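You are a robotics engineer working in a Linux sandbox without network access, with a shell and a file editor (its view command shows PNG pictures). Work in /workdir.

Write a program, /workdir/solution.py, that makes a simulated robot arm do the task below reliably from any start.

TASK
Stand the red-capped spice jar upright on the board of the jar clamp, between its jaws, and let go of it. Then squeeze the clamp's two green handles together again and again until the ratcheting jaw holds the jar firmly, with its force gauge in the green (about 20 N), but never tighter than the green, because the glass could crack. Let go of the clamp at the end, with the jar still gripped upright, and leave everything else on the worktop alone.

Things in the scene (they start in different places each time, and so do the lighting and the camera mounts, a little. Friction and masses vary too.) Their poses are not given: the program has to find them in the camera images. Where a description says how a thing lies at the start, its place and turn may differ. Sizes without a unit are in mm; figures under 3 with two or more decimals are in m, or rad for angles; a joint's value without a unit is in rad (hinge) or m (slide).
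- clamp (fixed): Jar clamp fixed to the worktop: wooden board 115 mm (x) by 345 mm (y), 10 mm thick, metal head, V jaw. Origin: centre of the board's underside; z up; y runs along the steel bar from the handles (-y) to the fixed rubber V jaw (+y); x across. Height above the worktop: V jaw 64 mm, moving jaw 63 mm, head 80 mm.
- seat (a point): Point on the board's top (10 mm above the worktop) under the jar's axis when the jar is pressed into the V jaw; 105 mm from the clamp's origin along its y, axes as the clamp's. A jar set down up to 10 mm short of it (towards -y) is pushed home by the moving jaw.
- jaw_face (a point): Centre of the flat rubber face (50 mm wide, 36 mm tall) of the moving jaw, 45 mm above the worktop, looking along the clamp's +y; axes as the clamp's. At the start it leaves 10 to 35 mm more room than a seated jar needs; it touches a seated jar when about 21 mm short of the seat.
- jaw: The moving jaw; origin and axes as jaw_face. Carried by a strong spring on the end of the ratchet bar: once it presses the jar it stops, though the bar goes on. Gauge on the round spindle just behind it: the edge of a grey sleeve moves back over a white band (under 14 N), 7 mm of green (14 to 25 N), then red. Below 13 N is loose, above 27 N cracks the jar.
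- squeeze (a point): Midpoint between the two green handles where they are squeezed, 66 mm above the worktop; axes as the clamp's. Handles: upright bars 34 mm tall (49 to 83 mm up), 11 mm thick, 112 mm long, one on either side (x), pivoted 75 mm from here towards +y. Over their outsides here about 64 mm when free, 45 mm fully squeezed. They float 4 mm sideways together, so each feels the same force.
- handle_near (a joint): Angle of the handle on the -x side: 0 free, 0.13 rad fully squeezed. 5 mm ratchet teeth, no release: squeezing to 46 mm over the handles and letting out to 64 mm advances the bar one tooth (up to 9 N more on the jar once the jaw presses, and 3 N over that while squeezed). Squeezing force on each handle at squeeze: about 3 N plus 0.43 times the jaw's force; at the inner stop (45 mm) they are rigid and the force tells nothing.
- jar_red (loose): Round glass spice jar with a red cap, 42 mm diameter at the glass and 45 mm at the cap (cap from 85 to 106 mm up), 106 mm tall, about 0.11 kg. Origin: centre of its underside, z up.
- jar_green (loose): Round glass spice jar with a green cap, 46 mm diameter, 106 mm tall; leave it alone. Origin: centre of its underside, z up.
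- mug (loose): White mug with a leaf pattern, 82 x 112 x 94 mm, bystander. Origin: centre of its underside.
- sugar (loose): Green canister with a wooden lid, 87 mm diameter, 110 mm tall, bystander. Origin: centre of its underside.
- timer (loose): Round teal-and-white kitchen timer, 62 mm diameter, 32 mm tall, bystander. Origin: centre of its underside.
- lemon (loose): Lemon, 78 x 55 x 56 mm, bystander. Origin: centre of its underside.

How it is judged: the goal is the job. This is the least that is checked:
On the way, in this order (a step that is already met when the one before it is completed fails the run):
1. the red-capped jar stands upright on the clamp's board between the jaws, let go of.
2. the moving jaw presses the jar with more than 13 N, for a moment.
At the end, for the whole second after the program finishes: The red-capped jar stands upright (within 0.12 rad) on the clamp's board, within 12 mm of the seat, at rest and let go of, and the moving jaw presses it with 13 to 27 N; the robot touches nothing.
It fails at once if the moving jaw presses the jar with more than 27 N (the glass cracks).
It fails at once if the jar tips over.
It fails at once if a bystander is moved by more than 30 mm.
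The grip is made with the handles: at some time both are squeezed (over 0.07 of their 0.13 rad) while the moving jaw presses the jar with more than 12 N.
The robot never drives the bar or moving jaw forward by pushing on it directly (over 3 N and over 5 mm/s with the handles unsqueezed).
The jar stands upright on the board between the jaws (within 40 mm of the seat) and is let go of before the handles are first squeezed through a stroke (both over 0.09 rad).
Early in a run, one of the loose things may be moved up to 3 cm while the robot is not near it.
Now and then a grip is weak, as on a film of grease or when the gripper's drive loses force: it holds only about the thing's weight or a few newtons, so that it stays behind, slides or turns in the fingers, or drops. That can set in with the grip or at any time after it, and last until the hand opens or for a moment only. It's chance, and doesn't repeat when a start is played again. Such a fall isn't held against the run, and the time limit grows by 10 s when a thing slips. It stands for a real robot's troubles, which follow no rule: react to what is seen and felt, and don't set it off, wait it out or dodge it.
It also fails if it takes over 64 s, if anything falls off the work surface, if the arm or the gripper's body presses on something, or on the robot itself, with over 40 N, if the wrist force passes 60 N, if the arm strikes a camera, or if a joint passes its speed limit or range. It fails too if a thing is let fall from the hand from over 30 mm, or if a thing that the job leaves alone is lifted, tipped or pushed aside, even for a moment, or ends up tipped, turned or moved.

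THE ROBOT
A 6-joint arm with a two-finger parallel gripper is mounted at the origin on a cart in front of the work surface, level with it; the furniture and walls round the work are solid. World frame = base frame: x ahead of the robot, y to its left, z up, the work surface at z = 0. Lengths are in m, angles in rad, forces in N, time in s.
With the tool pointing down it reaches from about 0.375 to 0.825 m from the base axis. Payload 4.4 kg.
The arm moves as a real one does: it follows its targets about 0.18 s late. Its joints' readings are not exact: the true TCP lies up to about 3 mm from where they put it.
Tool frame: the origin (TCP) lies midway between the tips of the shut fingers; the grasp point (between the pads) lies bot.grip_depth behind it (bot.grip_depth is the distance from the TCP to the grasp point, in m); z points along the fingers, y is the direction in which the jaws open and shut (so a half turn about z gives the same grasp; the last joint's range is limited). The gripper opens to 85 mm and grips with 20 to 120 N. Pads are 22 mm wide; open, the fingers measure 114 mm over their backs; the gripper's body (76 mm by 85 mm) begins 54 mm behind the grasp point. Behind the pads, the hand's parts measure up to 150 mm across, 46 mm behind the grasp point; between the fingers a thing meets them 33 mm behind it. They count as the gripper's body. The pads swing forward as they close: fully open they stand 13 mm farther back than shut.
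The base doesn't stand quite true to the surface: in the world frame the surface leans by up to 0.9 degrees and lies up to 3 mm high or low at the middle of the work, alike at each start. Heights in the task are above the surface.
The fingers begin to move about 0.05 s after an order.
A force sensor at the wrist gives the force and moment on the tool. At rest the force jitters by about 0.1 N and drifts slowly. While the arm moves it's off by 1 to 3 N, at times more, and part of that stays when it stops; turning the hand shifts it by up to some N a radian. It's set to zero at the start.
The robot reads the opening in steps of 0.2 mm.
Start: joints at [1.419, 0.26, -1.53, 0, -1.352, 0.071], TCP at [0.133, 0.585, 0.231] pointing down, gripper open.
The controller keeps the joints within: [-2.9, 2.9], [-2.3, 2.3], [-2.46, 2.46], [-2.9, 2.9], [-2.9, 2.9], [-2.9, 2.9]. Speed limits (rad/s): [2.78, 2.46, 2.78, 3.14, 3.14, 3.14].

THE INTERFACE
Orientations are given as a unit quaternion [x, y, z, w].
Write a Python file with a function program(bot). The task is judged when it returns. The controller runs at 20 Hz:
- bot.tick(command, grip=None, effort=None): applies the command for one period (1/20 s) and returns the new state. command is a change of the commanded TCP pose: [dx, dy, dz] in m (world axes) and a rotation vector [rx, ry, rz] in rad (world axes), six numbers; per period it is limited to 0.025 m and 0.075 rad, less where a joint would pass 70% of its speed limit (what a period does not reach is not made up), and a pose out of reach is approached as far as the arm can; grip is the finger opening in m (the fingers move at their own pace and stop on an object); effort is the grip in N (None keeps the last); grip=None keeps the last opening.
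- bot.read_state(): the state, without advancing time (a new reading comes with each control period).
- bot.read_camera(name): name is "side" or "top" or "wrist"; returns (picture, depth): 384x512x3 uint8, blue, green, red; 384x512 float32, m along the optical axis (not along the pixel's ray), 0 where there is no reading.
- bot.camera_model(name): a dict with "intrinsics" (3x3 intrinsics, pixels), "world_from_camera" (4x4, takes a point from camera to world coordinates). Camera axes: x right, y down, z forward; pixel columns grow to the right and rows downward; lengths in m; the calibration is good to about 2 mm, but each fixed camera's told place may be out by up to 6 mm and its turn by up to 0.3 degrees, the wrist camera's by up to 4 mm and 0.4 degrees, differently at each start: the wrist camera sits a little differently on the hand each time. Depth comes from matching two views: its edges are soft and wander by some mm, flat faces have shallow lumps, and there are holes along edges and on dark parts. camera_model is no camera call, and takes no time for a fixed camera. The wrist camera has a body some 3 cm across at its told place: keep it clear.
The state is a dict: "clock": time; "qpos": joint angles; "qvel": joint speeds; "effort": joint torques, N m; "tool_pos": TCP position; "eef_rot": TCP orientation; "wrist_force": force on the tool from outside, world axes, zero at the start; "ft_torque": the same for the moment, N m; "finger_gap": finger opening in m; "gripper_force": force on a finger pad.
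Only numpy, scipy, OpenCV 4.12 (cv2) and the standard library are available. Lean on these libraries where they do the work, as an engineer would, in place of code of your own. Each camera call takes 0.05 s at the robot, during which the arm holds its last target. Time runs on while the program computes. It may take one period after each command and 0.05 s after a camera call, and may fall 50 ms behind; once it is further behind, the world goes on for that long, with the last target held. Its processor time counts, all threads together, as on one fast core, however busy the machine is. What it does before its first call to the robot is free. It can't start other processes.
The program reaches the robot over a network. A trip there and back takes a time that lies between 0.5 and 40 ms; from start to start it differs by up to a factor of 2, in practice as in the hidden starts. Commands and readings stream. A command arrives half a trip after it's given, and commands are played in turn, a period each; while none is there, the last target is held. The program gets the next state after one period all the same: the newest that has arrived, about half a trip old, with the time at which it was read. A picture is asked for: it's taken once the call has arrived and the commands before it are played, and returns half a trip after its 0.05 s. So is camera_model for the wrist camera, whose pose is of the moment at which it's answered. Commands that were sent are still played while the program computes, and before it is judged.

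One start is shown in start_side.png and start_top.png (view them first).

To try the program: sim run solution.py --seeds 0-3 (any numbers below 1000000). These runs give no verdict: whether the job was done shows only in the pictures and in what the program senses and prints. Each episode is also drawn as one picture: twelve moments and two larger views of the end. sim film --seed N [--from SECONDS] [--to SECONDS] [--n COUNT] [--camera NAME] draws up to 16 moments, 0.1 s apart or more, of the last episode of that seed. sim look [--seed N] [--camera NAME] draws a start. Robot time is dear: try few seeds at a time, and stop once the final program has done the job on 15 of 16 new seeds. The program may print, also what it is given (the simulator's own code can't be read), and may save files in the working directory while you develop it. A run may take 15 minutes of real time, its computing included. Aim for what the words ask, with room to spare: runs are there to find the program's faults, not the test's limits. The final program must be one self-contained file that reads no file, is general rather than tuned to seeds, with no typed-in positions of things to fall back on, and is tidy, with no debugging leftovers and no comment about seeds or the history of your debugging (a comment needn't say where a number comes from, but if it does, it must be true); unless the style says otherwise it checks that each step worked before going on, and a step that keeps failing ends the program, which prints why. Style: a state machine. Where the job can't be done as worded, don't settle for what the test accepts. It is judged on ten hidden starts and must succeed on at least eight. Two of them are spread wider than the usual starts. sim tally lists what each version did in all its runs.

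View /workdir/start_side.png

View /workdir/start_top.png

```bash
cd /workdir; ls -la; sim --help; sim run --help; sim look --help; sim film --help; nproc; python3 -c "import matplotlib; print(matplotlib.__version__)"
```

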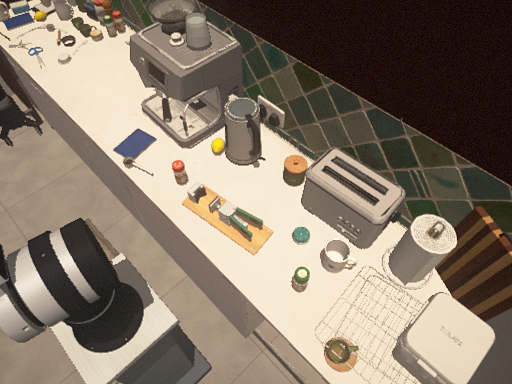

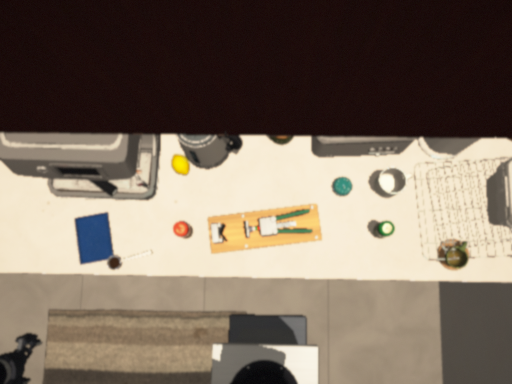

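```text
total 604
drwxr-xr-x  3 agent agent   4096 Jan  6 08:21 .
drwxr-xr-x 23 root  root    4096 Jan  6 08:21 ..
drwxr-xr-x  2 agent agent   4096 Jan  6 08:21 pics
-rw-r--r--  1 agent agent 374007 Jan  1  1970 start_side.png
-rw-r--r--  1 agent agent 226551 Jan  1  1970 start_top.png
usage: sim [-h] {run,look,film,tally} ...

positional arguments:
  {run,look,film,tally}

options:
  -h, --help            show this help message and exit
usage: sim run [-h] [--seeds SEEDS] [--film] program

positional arguments:
  program

options:
  -h, --help     show this help message and exit
  --seeds SEEDS
  --film
usage: sim look [-h] [--seed SEED] [--camera CAMERA]

options:
  -h, --help       show this help message and exit
  --seed SEED
  --camera CAMERA
usage: sim film [-h] [--seed SEED] [--from START] [--to STOP] [--n N]
                [--camera CAMERA]

options:
  -h, --help       show this help message and exit
  --seed SEED
  --from START
  --to STOP
  --n N
  --camera CAMERA
4
Traceback (most recent call last):
  File "<string>", line 1, in <module>
    import matplotlib; print(matplotlib.__version__)
    ^^^^^^^^^^^^^^^^^
ModuleNotFoundError: No module named 'matplotlib'
```

```bash
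cd /workdir; for s in 0 1 2 3 4 5; do sim look --seed $s --camera top; done; sim look --seed 0 --camera wrist; sim look --seed 0; ls pics; sim tally; python3 -V; pip list 2>/dev/null
```

```text
picture: /workdir/pics/look_1.png
picture: /workdir/pics/look_2.png
picture: /workdir/pics/look_3.png
picture: /workdir/pics/look_4.png
picture: /workdir/pics/look_5.png
picture: /workdir/pics/look_6.png
picture: /workdir/pics/look_7.png
picture: /workdir/pics/look_8.png
look_1.png
look_2.png
look_3.png
look_4.png
look_5.png
look_6.png
look_7.png
look_8.png
no runs yet
Python 3.13.15
```

```bash
cd /workdir; python3 -c "
import cv2,numpy as np
I=[cv2.imread(f'pics/look_{i}.png') for i in range(1,9)]
print([i.shape for i in I])
I=[cv2.resize(i,(512,384)) for i in I]
cv2.imwrite('m.png',np.vstack([np.hstack(I[:3]),np.hstack(I[3:6]),np.hstack(I[6:]+[I[0]*0])]))
"
```

View /workdir/m.png

```text
[(384, 512, 3), (384, 512, 3), (384, 512, 3), (384, 512, 3), (384, 512, 3), (384, 512, 3), (384, 512, 3), (384, 512, 3)]
```

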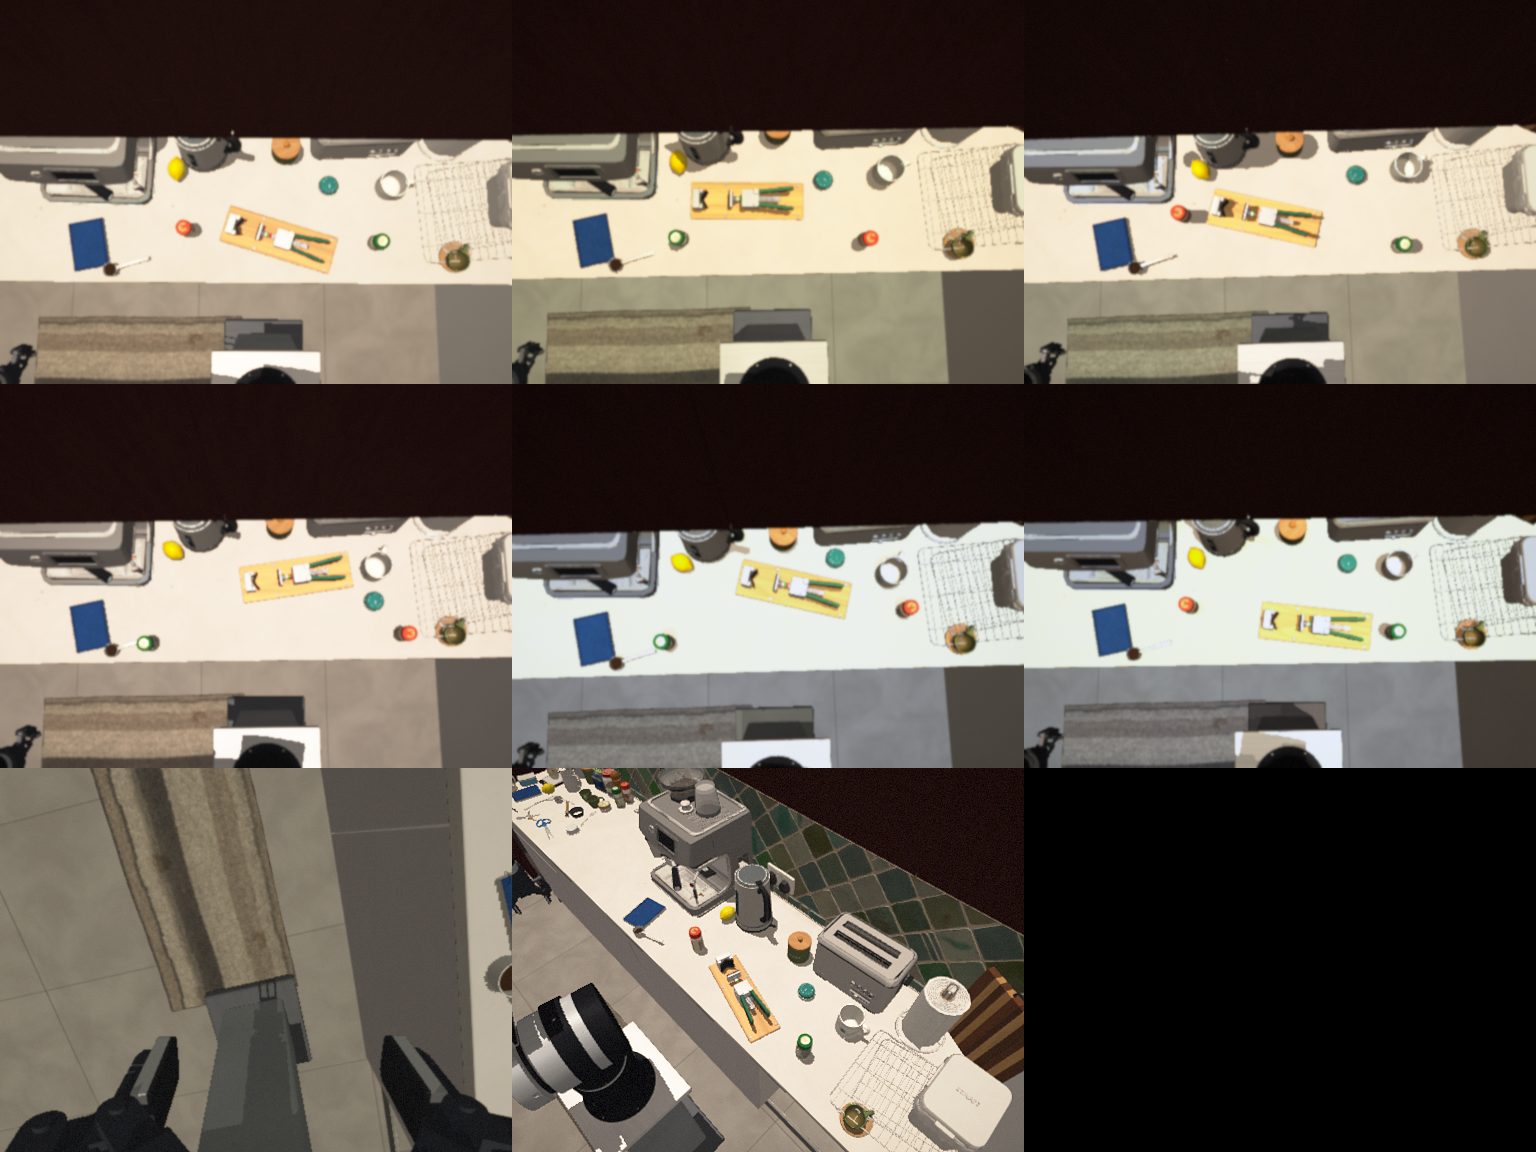

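```bash
cd /workdir; mkdir -p d; cat > p0.py <<'E'
import numpy as np, pickle, time, os
def program(bot):
    np.set_printoptions(precision=4,suppress=True)
    s=bot.read_state(); print(s, bot.grip_depth, [a for a in dir(bot) if a[0]!='_'])
    out={}
    for n in ('top','side','wrist'):
        m=bot.camera_model(n); im,d=bot.read_camera(n); out[n]=(im,d,m); print(n,m)
    out['s']=s
    pickle.dump(out,open('d/p0_%d.pk'%len(os.listdir('d')),'wb'))
E
sim run p0.py --seeds 0-1; ls d
```

```text
seed 0: ran (1.52 s)
  peaks (forces smoothed over 0.04 s; joint_speed as a share of its limit): {'wrist_N': 0.05, 'joint_speed': 0.0}
  printed:
    {'clock': 0.0, 'qpos': array([ 1.4192,  0.2605, -1.5304,  0.0001, -1.3517,  0.0713]), 'qvel': array([ 0.0006, -0.0004, -0.0015, -0.0004, -0.0008, -0.0001]), 'effort': array([  0.3803, -72.1147,  36.0769,  -1.2915,   0.0142,   0.002 ]), 'tool_pos': array([0.1325, 0.5849, 0.2307]), 'eef_rot': array([ 0.7813,  0.6241, -0.0004,  0.0003]), 'wrist_force': array([0., 0., 0.]), 'ft_torque': array([-0.0001, -0.001 ,  0.0006]), 'gripper_force': 0.0, 'finger_gap': 0.08547} 0.0187 ['IKError', 'camera_model', 'grip_depth', 'read_camera', 'read_state', 'tick']
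    top {'intrinsics': array([[494.2289,   0.    , 260.5374],
           [  0.    , 494.2289, 192.1772],
           [  0.    ,   0.    ,   1.    ]]), 'world_from_camera': array([[ 0.0026, -0.9854,  0.1703,  0.3669],
           [-1.    , -0.004 , -0.0083,  0.0304],
           [ 0.0088, -0.1702, -0.9854,  1.5145],
           [ 0.    ,  0.    ,  0.    ,  1.    ]])}
    side {'intrinsics': array([[369.9819,   0.    , 249.2439],
           [  0.    , 369.9819, 192.229 ],
           [  0.    ,   0.    ,   1.    ]]), 'world_from_camera': array([[ 0.7091, -0.5766,  0.4058,  0.0638],
           [-0.7051, -0.5755,  0.4143, -0.5528],
           [-0.0053, -0.5799, -0.8146,  1.1399],
           [ 0.    ,  0.    ,  0.    ,  1.    ]])}
    wrist {'intrinsics': array([[355.0083,   0.    , 255.8526],
           [  0.    , 355.0083, 190.7602],
           [  0.    ,   0.    ,   1.    ]]), 'world_from_camera': array([[ 0.9754, -0.2079, -0.0726,  0.142 ],
           [-0.2202, -0.9217, -0.3195,  0.6692],
           [-0.0005,  0.3276, -0.9448,  0.3728],
           [ 0.    ,  0.    ,  0.    ,  1.    ]])}
seed 1: ran (1.52 s)
  peaks (forces smoothed over 0.04 s; joint_speed as a share of its limit): {'wrist_N': 0.05, 'joint_speed': 0.0}
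  printed:
    {'clock': 0.0, 'qpos': array([ 1.4192,  0.2605, -1.5304,  0.0001, -1.3517,  0.0713]), 'qvel': array([-0.0004,  0.0002, -0.0013,  0.0001,  0.0018,  0.001 ]), 'effort': array([  0.3814, -72.1212,  36.0793,  -1.2908,   0.0197,   0.0047]), 'tool_pos': array([0.1325, 0.5849, 0.2307]), 'eef_rot': array([ 0.7813,  0.6241, -0.0004,  0.0003]), 'wrist_force': array([0., 0., 0.]), 'ft_torque': array([0.0122, 0.0081, 0.0046]), 'gripper_force': 0.0, 'finger_gap': 0.08547} 0.0187 ['IKError', 'camera_model', 'grip_depth', 'read_camera', 'read_state', 'tick']
    top {'intrinsics': array([[494.2289,   0.    , 260.5374],
           [  0.    , 494.2289, 192.1772],
           [  0.    ,   0.    ,   1.    ]]), 'world_from_camera': array([[-0.0192, -0.9887,  0.1484,  0.3667],
           [-0.9998,  0.0175, -0.0123,  0.0197],
           [ 0.0095, -0.1486, -0.9888,  1.5101],
           [ 0.    ,  0.    ,  0.    ,  1.    ]])}
    side {'intrinsics': array([[369.9819,   0.    , 249.2439],
           [  0.    , 369.9819, 192.229 ],
           [  0.    ,   0.    ,   1.    ]]), 'world_from_camera': array([[ 0.7195, -0.5759,  0.3882,  0.0812],
           [-0.6945, -0.6002,  0.3968, -0.5476],
           [ 0.0045, -0.5551, -0.8318,  1.1632],
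           [ 0.    ,  0.    ,  0.    ,  1.    ]])}
    wrist {'intrinsics': array([[355.0083,   0.    , 255.8526],
           [  0.    , 355.0083, 190.7602],
           [  0.    ,   0.    ,   1.    ]]), 'world_from_camera': array([[ 0.9754, -0.2079, -0.0726,  0.142 ],
           [-0.2202, -0.9217, -0.3195,  0.6692],
           [-0.0005,  0.3276, -0.9448,  0.3728],
           [ 0.    ,  0.    ,  0.    ,  1.    ]])}
2 run
p0_0.pk
p0_1.pk
```

```bash
cd /workdir; cat > u.py <<'E'
import numpy as np, cv2, pickle
np.set_printoptions(precision=4,suppress=True,linewidth=160)
def cloud(d,m):
    K=m['intrinsics'];T=m['world_from_camera']
    v,u=np.indices(d.shape)
    P=np.stack([(u-K[0,2])/K[0,0]*d,(v-K[1,2])/K[1,1]*d,d],-1)
    return P@T[:3,:3].T+T[:3,3]
def hm(P,d,lo,hi):
    c=cv2.applyColorMap(np.clip((P[...,2]-lo)/(hi-lo)*255,0,255).astype(np.uint8),cv2.COLORMAP_TURBO); c[d==0]=0; return c
E
python3 -c "
from u import *
o=pickle.load(open('d/p0_0.pk','rb'))
rows=[]
for n in ('top','side'):
    im,d,m=o[n];P=cloud(d,m)
    rows.append(np.hstack([im,hm(P,d,-.02,.13),hm(P,d,-.1,.9)]))
cv2.imwrite('m.png',np.vstack(rows))
im,d,m=o['top'];P=cloud(d,m)
for v in (5,50,100,125,130,140,270,280): print(v,P[v,256],d[v,256])
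im,d,m=o['side'];P=cloud(d,m)
for v,u in ((5,300),(30,350),(60,400),(100,450),(100,330),(150,400),(60,280),(20,250),(100,243),(170,340),(40,190)): print(v,u,P[v,u],d[v,u])
from scipy.spatial.transform import Rotation as R
s=o['s'];Rt=R.from_quat(s['eef_rot']).as_matrix();T=o['wrist'][2]['world_from_camera']
print(Rt,Rt.T@(T[:3,3]-s['tool_pos']),Rt.T@T[:3,:3])
"
```

View /workdir/m.png

```text
5 [0.3667 0.0197 1.5101] 0.0
50 [0.5903 0.0155 1.0216] 0.51626754
100 [0.591  0.0154 0.8625] 0.67369527
125 [0.5896 0.0154 0.7471] 0.7876409
130 [0.5919 0.0153 0.7097] 0.824962
140 [0.7521 0.0121 0.0275] 1.5233829
270 [0.3561 0.0192 0.    ] 1.4916658
280 [ 0.3021  0.0197 -0.9117] 2.3852015
5 300 [ 0.5969 -0.1466  0.7986] 0.662572
30 350 [ 0.5949 -0.2586  0.8028] 0.613904
60 400 [ 0.5942 -0.3578  0.7981] 0.57819283
100 450 [ 0.5956 -0.453   0.7778] 0.5578024
100 330 [ 0.9267 -0.063   0.3133] 1.2275122
150 400 [ 0.9241 -0.3419  0.2984] 1.128191
60 280 [0.93   0.171  0.3415] 1.298165
20 250 [ 0.5963 -0.0192  0.7142] 0.783092
100 243 [0.772  0.1943 0.2414] 1.3293518
170 340 [ 0.7912 -0.2366  0.2186] 1.184743
40 190 [0.745  0.4351 0.3769] 1.301683
[[ 0.221   0.9753 -0.0002]
 [ 0.9753 -0.221  -0.001 ]
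 [-0.0011  0.     -1.    ]] [ 0.0842 -0.0093 -0.1422] [[ 0.0008 -0.9452 -0.3266]
 [ 1.      0.0009 -0.0002]
 [ 0.0005 -0.3266  0.9452]]
```

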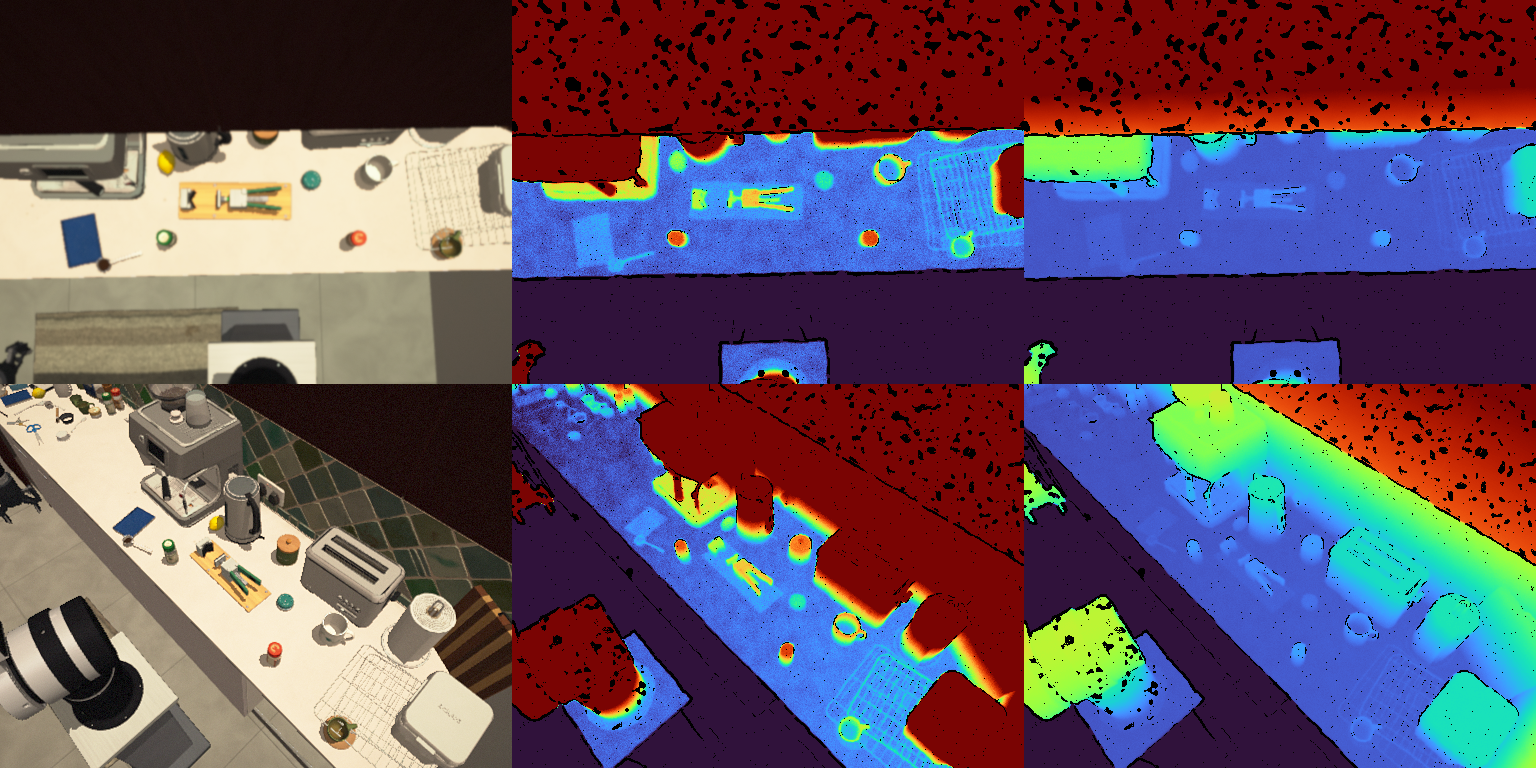

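```bash
cd /workdir; ls pics; sim film --seed 0 --n 2; sim look --seed 0 --camera foo
```

```text
look_1.png
look_2.png
look_3.png
look_4.png
look_5.png
look_6.png
look_7.png
look_8.png
picture: /workdir/pics/part_0_0.png
refused: cameras: side, top, wrist
```

View /workdir/pics/part_0_0.png

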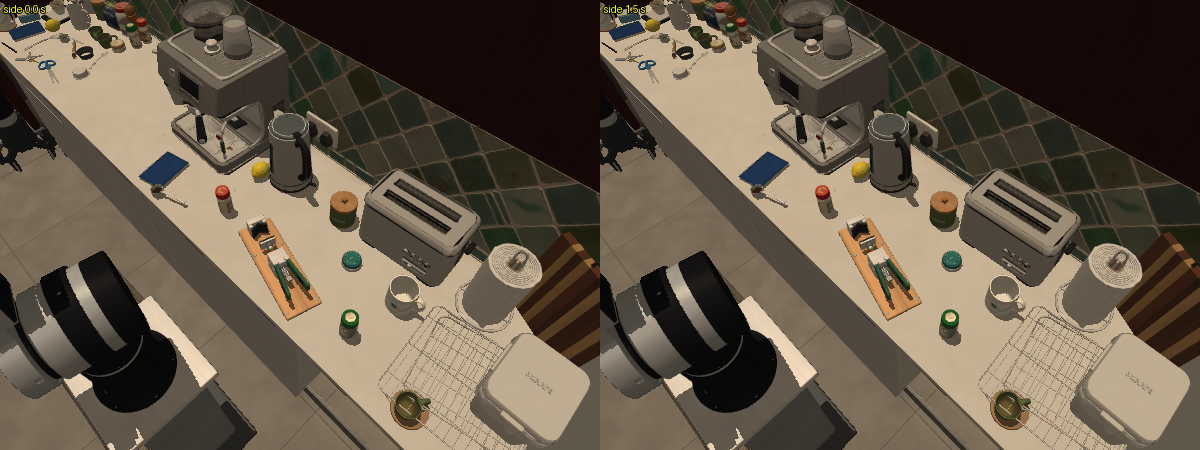

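```bash
cd /workdir; cat > base.py <<'E'
import cv2
import numpy as np
from scipy.spatial.transform import Rotation
cv2.setNumThreads(1)
DT=0.05
def wrap(a): return (a+np.pi)%(2*np.pi)-np.pi
def down(yaw): return Rotation.from_euler('z',yaw)*Rotation.from_euler('x',np.pi)
class View:
    def __init__(s,im,d,m):
        s.im=im; s.d=d; s.K=m['intrinsics']; s.T=m['world_from_camera']
        v,u=np.indices(d.shape,dtype=np.float32);K=s.K
        s.rays=np.stack([(u-K[0,2])/K[0,0],(v-K[1,2])/K[1,1],np.ones_like(u)],-1)@s.T[:3,:3].T
        s.P=s.rays*d[...,None]+s.T[:3,3]
        s.hsv=cv2.cvtColor(im,cv2.COLOR_BGR2HSV)
def plane(v):
    P=v.P[::3,::3][v.d[::3,::3]>0]; P=P[(abs(P[:,2])<.025)&(P[:,0]>.36)&(abs(P[:,1])<.6)]
    A=np.c_[P[:,:2],np.ones(len(P))]; c=np.array([0,0,np.median(P[:,2])])
    for t in (.012,.006,.004,.003):
        k=abs(A@c-P[:,2])<t; c=np.linalg.lstsq(A[k],P[k,2],rcond=None)[0]
    return c
def coarse(v):
    c=plane(v); h=v.P[...,2]-v.P[...,:2]@c[:2]-c[2]
    H,S,V=cv2.split(v.hsv); ok=v.d>0
    wood=((H>8)&(H<35)&(S>80)&(V>90)&ok&(h>.002)&(h<.03)).astype(np.uint8)
    n,lab,st,_=cv2.connectedComponentsWithStats(cv2.morphologyEx(wood,cv2.MORPH_CLOSE,np.ones((3,3))))
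    k=1+np.argmax(st[1:,4]); p=v.P[(lab==k)&(wood>0)][:,:2].astype(np.float32)
    (x,y),(a,b),t=cv2.minAreaRect(p); t=np.radians(t)+(np.pi/2 if b>a else 0)
    if np.sin(t)<0:t+=np.pi
    red=(((H<9)|(H>170))&(S>120)&(V>70)&ok&(h>.08)&(h<.125)).astype(np.uint8)
    n,lab,st,_=cv2.connectedComponentsWithStats(red); k=1+np.argmax(st[1:,4])
    print('plane',c,'board',x,y,a,b,wrap(t),'jar',v.P[lab==k].mean(0),st[k,4])
    return np.array([x,y]),wrap(t),v.P[lab==k].mean(0)[:2]
class Arm:
    def __init__(s,bot):
        s.bot=bot; s.s=bot.read_state(); s.sync(); s.log=[]
    def sync(s):
        s.p=s.s['tool_pos'].copy(); s.R=Rotation.from_quat(s.s['eef_rot'])
    def step(s,p=None,R=None,**k):
        p=s.p if p is None else p; R=s.R if R is None else R
        s.s=s.bot.tick(np.r_[p-s.p,(R*s.R.inv()).as_rotvec()],**k); s.p,s.R=np.array(p),R; s.log.append(s.s)
    def wait(s,n,**k):
        for _ in range(n): s.step(**k)
    def move(s,p,yaw,v=.3,settle=8):
        p=np.array(p);p0=s.p;R0=s.R;w=(down(yaw)*R0.inv()).as_rotvec()
        a=np.array([np.hypot(*p0[:2]),np.arctan2(p0[1],p0[0]),p0[2]]);b=np.array([np.hypot(*p[:2]),np.arctan2(p[1],p[0]),p[2]])
        T=max(np.linalg.norm(p-p0)/v*1.6,np.linalg.norm(w)/.8,.4);n=int(T/DT)+1
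        for i in range(1,n+1):
            f=(1-np.cos(np.pi*i/n))/2;r,t,z=a+(b-a)*f
            s.step([r*np.cos(t),r*np.sin(t),z],Rotation.from_rotvec(w*f)*R0)
        s.wait(settle)
    def cam(s,n):
        im,d=s.bot.read_camera(n); return im,d,s.bot.camera_model(n)
E
cat base.py > p1.py; cat >> p1.py <<'E'
import pickle,os
def program(bot):
    np.set_printoptions(precision=4,suppress=True)
    a=Arm(bot); out={}
    out['top']=a.cam('top'); c,t,j=coarse(View(*out['top']))
    ey=np.array([np.cos(t),np.sin(t)])
    out['start']=a.cam('wrist'); out['start_s']=a.s
    def shot(n,xy,z):
        a.move([*xy,z],t); out[n]=a.cam('wrist'); out[n+'_s']=a.s; out[n+'_side']=a.cam('side'); print(n,a.s['clock'],a.s['tool_pos']-a.p,a.s['qpos'],a.s['wrist_force'])
    shot('a',c+ey*.09,.20)
    shot('b',c+ey*.03,.14)
    shot('c',c-ey*.02,.11)
    shot('d',c-ey*.09,.14)
    a.move([*(c-ey*.09),.18],t)
    shot('j',j,.18)
    for g in (.065,.045,.02,0):
        a.wait(12,grip=g); out['g%d'%(g*1000)]=a.cam('wrist')
    out['log']=a.log
    pickle.dump(out,open('d/p1_%d.pk'%(c[0]*1000),'wb'))
E
sim run p1.py --seeds 0; ls d pics
```

```text
seed 0: ran (14.62 s)
  peaks (forces smoothed over 0.04 s; joint_speed as a share of its limit): {'wrist_N': 1.41, 'joint_speed': 0.2}
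  printed:
    plane [ 0.0041 -0.0072  0.0052] board 0.48267364501953125 -0.03625980019569397 0.3435673117637634 0.11487985402345657 1.2769997242887179 jar [0.5075 0.2357 0.1066] 113
    a 4.0417 [0.0002 0.0005 0.0007] [ 0.1823  0.0507 -1.8254  0.0001 -1.265  -1.0958] [ 0.1047  0.1588 -0.0099]
    b 5.0917 [-0.0002  0.0004  0.0009] [ 0.0715  0.0579 -1.9423  0.0014 -1.1408 -1.2054] [ 0.0274  0.0988 -0.2772]
    c 6.0917 [-0.0012  0.     -0.0008] [-0.0275  0.0703 -1.9983  0.0014 -1.076  -1.3037] [ 0.2552  0.1426 -0.0708]
    d 7.0917 [0.0008 0.001  0.001 ] [-0.17    0.0081 -1.9933  0.0014 -1.1372 -1.4482] [-0.0721  0.2166  0.055 ]
    j 10.4417 [ 0.0001 -0.0004  0.0005] [ 0.5096  0.1925 -1.7115  0.0014 -1.237  -0.7663] [ 0.1805 -0.0303  0.0533]
seed 0 drawn, picture: /workdir/pics/film_3_0.png
1 run
d:
p0_0.pk
p0_1.pk
p1_482.pk

pics:
film_3_0.png
look_1.png
look_2.png
look_3.png
look_4.png
look_5.png
look_6.png
look_7.png
look_8.png
part_0_0.png
```

```bash
cd /workdir; python3 -c "
from u import *
o=pickle.load(open('d/p1_482.pk','rb'))
rows=[]
for n in ('a','b','c','j'):
    im,d,m=o[n];P=cloud(d,m)
    rows.append(np.hstack([im,hm(P,d,-.01,.13),o[n+'_side'][0]]))
    im,d,m=o[n+'_side'];P=cloud(d,m);k=(d>0)&(P[...,0]>.2)&(P[...,0]<.58)&(P[...,2]>.15)&(abs(P[...,1])<.5);Q=P[k]
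    print(n,[(round(x,2),round(Q[Q[:,0]>x,2].max(),2)) for x in (.2,.3,.4,.45,.5) if (Q[:,0]>x).any()])
cv2.imwrite('m.png',np.vstack(rows))
rows=[np.hstack([o[n][0] for n in ('g65','g45','g20','g0')]),np.hstack([cv2.applyColorMap(np.clip(o[n][1]*800,0,255).astype(np.uint8),cv2.COLORMAP_TURBO) for n in ('g65','g45','g20','g0')])]
cv2.imwrite('m2.png',np.vstack(rows))
print([(round(s['finger_gap']*1000,1),round(s['gripper_force'],1)) for s in o['log'][-50:]])
"
```

View /workdir/m.png

View /workdir/m2.png

```text
a [(0.2, np.float64(0.71)), (0.3, np.float64(0.68)), (0.4, np.float64(0.63)), (0.45, np.float64(0.62)), (0.5, np.float64(0.62))]
b [(0.2, np.float64(0.69)), (0.3, np.float64(0.64)), (0.4, np.float64(0.58)), (0.45, np.float64(0.56)), (0.5, np.float64(0.55))]
c [(0.2, np.float64(0.68)), (0.3, np.float64(0.63)), (0.4, np.float64(0.55)), (0.45, np.float64(0.53)), (0.5, np.float64(0.52))]
j [(0.2, np.float64(0.71)), (0.3, np.float64(0.67)), (0.4, np.float64(0.61)), (0.45, np.float64(0.6)), (0.5, np.float64(0.59))]
[(85.5, 0.0), (85.5, 0.0), (85.5, 0.0), (82.0, 0.0), (75.5, 0.0), (68.6, 0.0), (65.1, 0.0), (64.9, 0.0), (64.9, 0.0), (64.9, 0.0), (64.9, 0.0), (64.9, 0.0), (64.9, 0.0), (64.9, 0.0), (64.9, 0.0), (61.4, 0.0), (54.3, 0.0), (46.9, 0.0), (45.0, 0.0), (45.0, 0.0), (45.0, 0.0), (45.0, 0.0), (45.0, 0.0), (45.0, 0.0), (45.0, 0.0), (45.0, 0.0), (45.0, 0.0), (41.3, 0.0), (34.2, 0.0), (26.8, 0.0), (20.6, 0.0), (20.1, 0.0), (20.1, 0.0), (20.1, 0.0), (20.1, 0.0), (20.1, 0.0), (20.1, 0.0), (20.1, 0.0), (20.1, 0.0), (16.4, 0.0), (9.2, 0.0), (1.6, 0.0), (0.0, 0.0), (0.0, 0.0), (0.0, 0.0), (0.0, 0.0), (0.0, 0.0), (0.0, 0.0), (0.0, 0.0), (0.0, 0.0)]
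```

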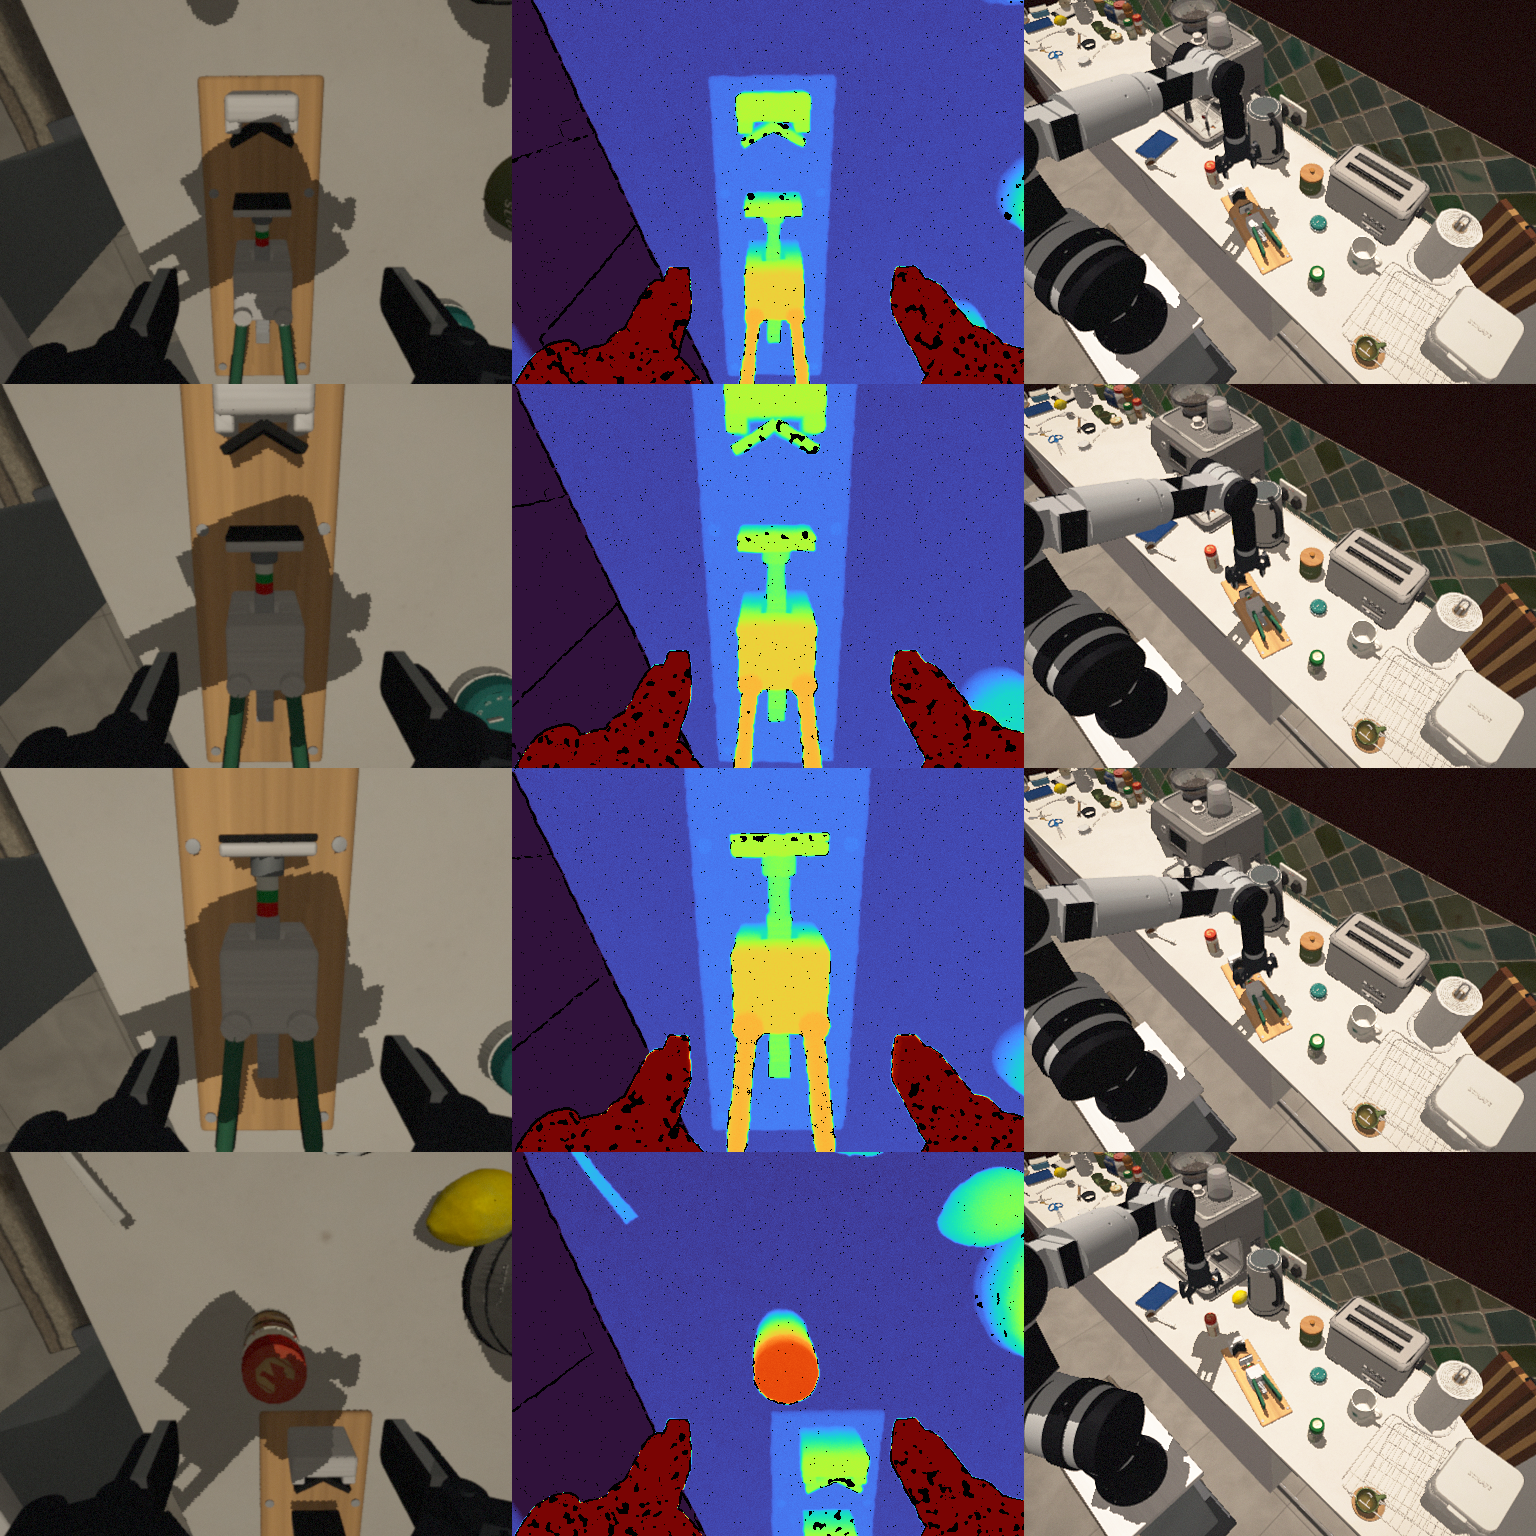

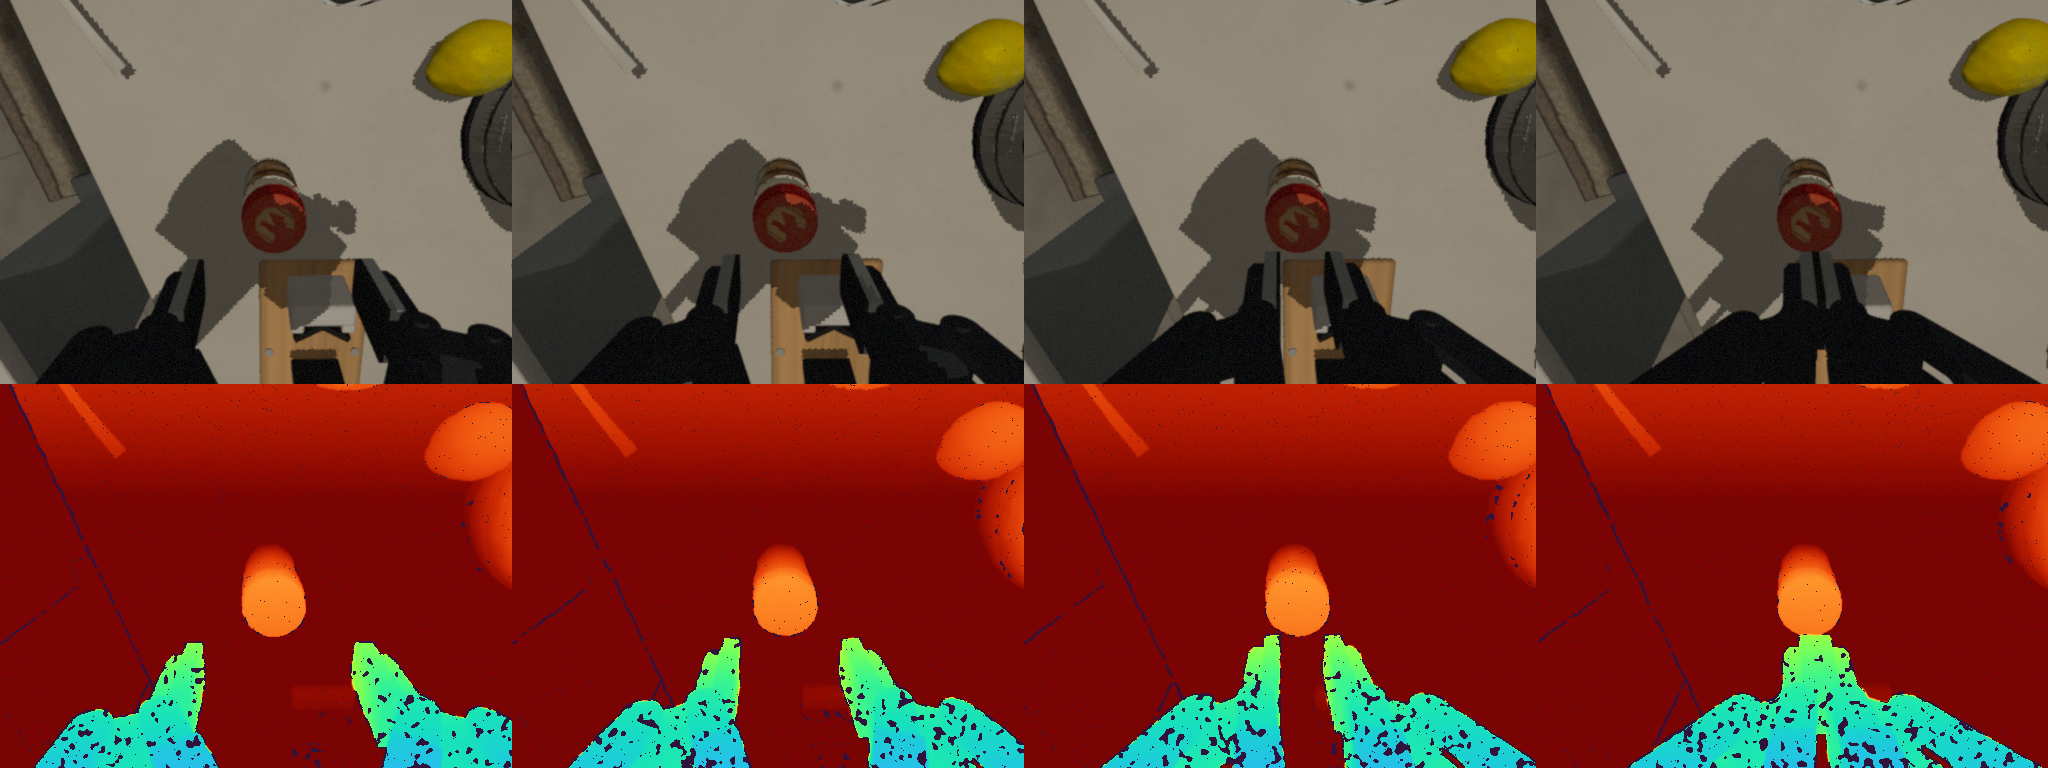

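```bash
cd /workdir; cat > a1.py <<'E'
from u import *
from base import *
o=pickle.load(open('d/p1_482.pk','rb'))
tiles=[]
for n in ('a','b','c','d'):
    v=View(*o[n]); c=plane(v); h=v.P[...,2]-v.P[...,:2]@c[:2]-c[2]
    m=((h>.005)&(h<.014)&(v.d>0)).astype(np.uint8); m=cv2.morphologyEx(m,cv2.MORPH_OPEN,np.ones((3,3)))
    _,lab,st,_=cv2.connectedComponentsWithStats(m);k=1+np.argmax(st[1:,4])
    r=cv2.minAreaRect(v.P[lab==k][:,:2].astype(np.float32)); print(n,c,r,np.median(h[lab==k]))
    if n=='a': 
        t=np.radians(r[2])+(np.pi/2 if r[1][1]>r[1][0] else 0); ey=np.array([np.cos(t),np.sin(t)]);ey*=np.sign(ey[1]);ex=np.array([ey[1],-ey[0]]);c0=np.array(r[0])
    X=(v.P[...,:2]-c0)@ex;Y=(v.P[...,:2]-c0)@ey
    k=(v.d>0)&(abs(X)<.075)&(abs(Y)<.2)&(h<.1)
    img=np.zeros((1200,450,3),np.uint8);col=hm(np.dstack([h]*3),v.d,0,.09) if n in 'ad' else v.im
    order=np.argsort(h[k])
    for x,y,cc in zip(X[k][order],Y[k][order],col[k][order]): cv2.circle(img,(int(225+x*3000),int(600-y*3000)),2,cc.tolist(),-1)
    for y in range(-200,200,20): cv2.line(img,(0,600-y*3),(450,600-y*3),(255,255,255),1);cv2.putText(img,str(y),(0,598-y*3),0,.4,(255,255,255))
    cv2.line(img,(225,0),(225,1200),(255,255,255),1)
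    tiles.append(img)
    for y in np.arange(-.15,-.04,.01):
        q=k&(abs(Y-y)<.002)&(h>.075)
        if q.any() and n in 'ac':print(round(y,3),np.array([X[q].min(),X[q].max(),np.median(h[q])]))
cv2.imwrite('m.png',np.hstack(tiles))
s=o['j_s'];R=Rotation.from_quat(s['eef_rot']).as_matrix()
for n,ss in (('j',s),('g45',s),('g0',s),('start',o['start_s']),('a',o['a_s'])):
    R=Rotation.from_quat(ss['eef_rot']).as_matrix()
    v=View(*o[n]);Q=(v.P-ss['tool_pos'])@R;k=(v.d>0)&(v.d<.19)&(Q[...,2]>-.03)&(Q[...,2]<.01)
    for sg in (1,-1):
        q=Q[k&(Q[...,1]*sg>0)];print(n,len(q),np.percentile(q,[2,50,98],axis=0).T.ravel()*1000)
E
python3 a1.py
```

View /workdir/m.png

```text
a [-0.0004 -0.0052  0.0007] ((0.477508544921875, -0.03902710974216461), (0.34678539633750916, 0.11607731878757477), 73.82414245605469) 0.009968941344833268
-0.11 [-0.0332  0.0318  0.0766]
-0.1 [-0.0704  0.0304  0.0823]
-0.09 [-0.0293  0.0302  0.082 ]
-0.08 [-0.0284  0.0281  0.0822]
-0.07 [-0.0259  0.027   0.0822]
-0.06 [-0.0257  0.026   0.0822]
-0.05 [-0.0246  0.0245  0.0823]
b [-0.001  -0.0054  0.0007] ((0.47653961181640625, -0.04391340911388397), (0.3379957377910614, 0.11630454659461975), 73.80443572998047) 0.009963044866945638
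c [ 0.0001 -0.005   0.0007] ((0.4688318967819214, -0.07023979723453522), (0.2819299101829529, 0.11608312278985977), 73.8089828491211) 0.009968466168492566
-0.12 [-0.0331  0.0335  0.0766]
-0.11 [-0.0317  0.0331  0.082 ]
-0.1 [-0.0317  0.0312  0.082 ]
-0.09 [-0.0306  0.03    0.082 ]
-0.08 [-0.028   0.029   0.0823]
-0.07 [-0.0273  0.0679  0.0821]
-0.06 [-0.0262  0.0264  0.0821]
-0.05 [-0.052   0.0622  0.0824]
d [ 0.0002 -0.0049  0.0007] ((0.42637187242507935, -0.08964817225933075), (0.21518315374851227, 0.05008740723133087), 72.88262176513672) 0.009986704938931239
j 1172 [-21.6743   2.9443   9.4302  42.8894  43.737   68.5395 -29.8243 -23.0916  -1.9244]
j 822 [-34.8949   3.9497   9.2696 -69.5785 -44.1618 -41.8736 -29.7654 -23.8025  -2.7936]
g45 1462 [-24.5411   6.0108  10.4295  23.0392  25.387   53.0874 -29.5763 -19.851    2.8005]
g45 1036 [-25.9564   6.2883  10.2898 -52.1881 -25.9561 -21.4249 -29.669  -20.5297   0.1159]
g0 1011 [-31.9343   9.1188  10.4152   0.2377   6.3517  37.6773 -29.5408 -18.7525   1.758 ]
g0 996 [ -4.4345   7.1819  10.4113 -13.0668  -5.941   -0.3076 -29.5188 -19.063    2.845 ]
start 1090 [-24.1552   3.0769   9.5192  42.8175  43.6463  65.2076 -29.7549 -23.0526  -2.7733]
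start 764 [-27.9492   4.1225   9.2123 -63.1376 -43.5737 -41.8905 -29.8484 -23.4023   3.9146]
a 1159 [-31.4818   1.5847   9.3488  43.0056  43.7533  70.162  -29.701  -23.3052  -1.1054]
a 831 [-25.0886   4.256    9.2331 -67.3286 -43.37   -41.8512 -29.6777 -23.9887  -0.8972]
```

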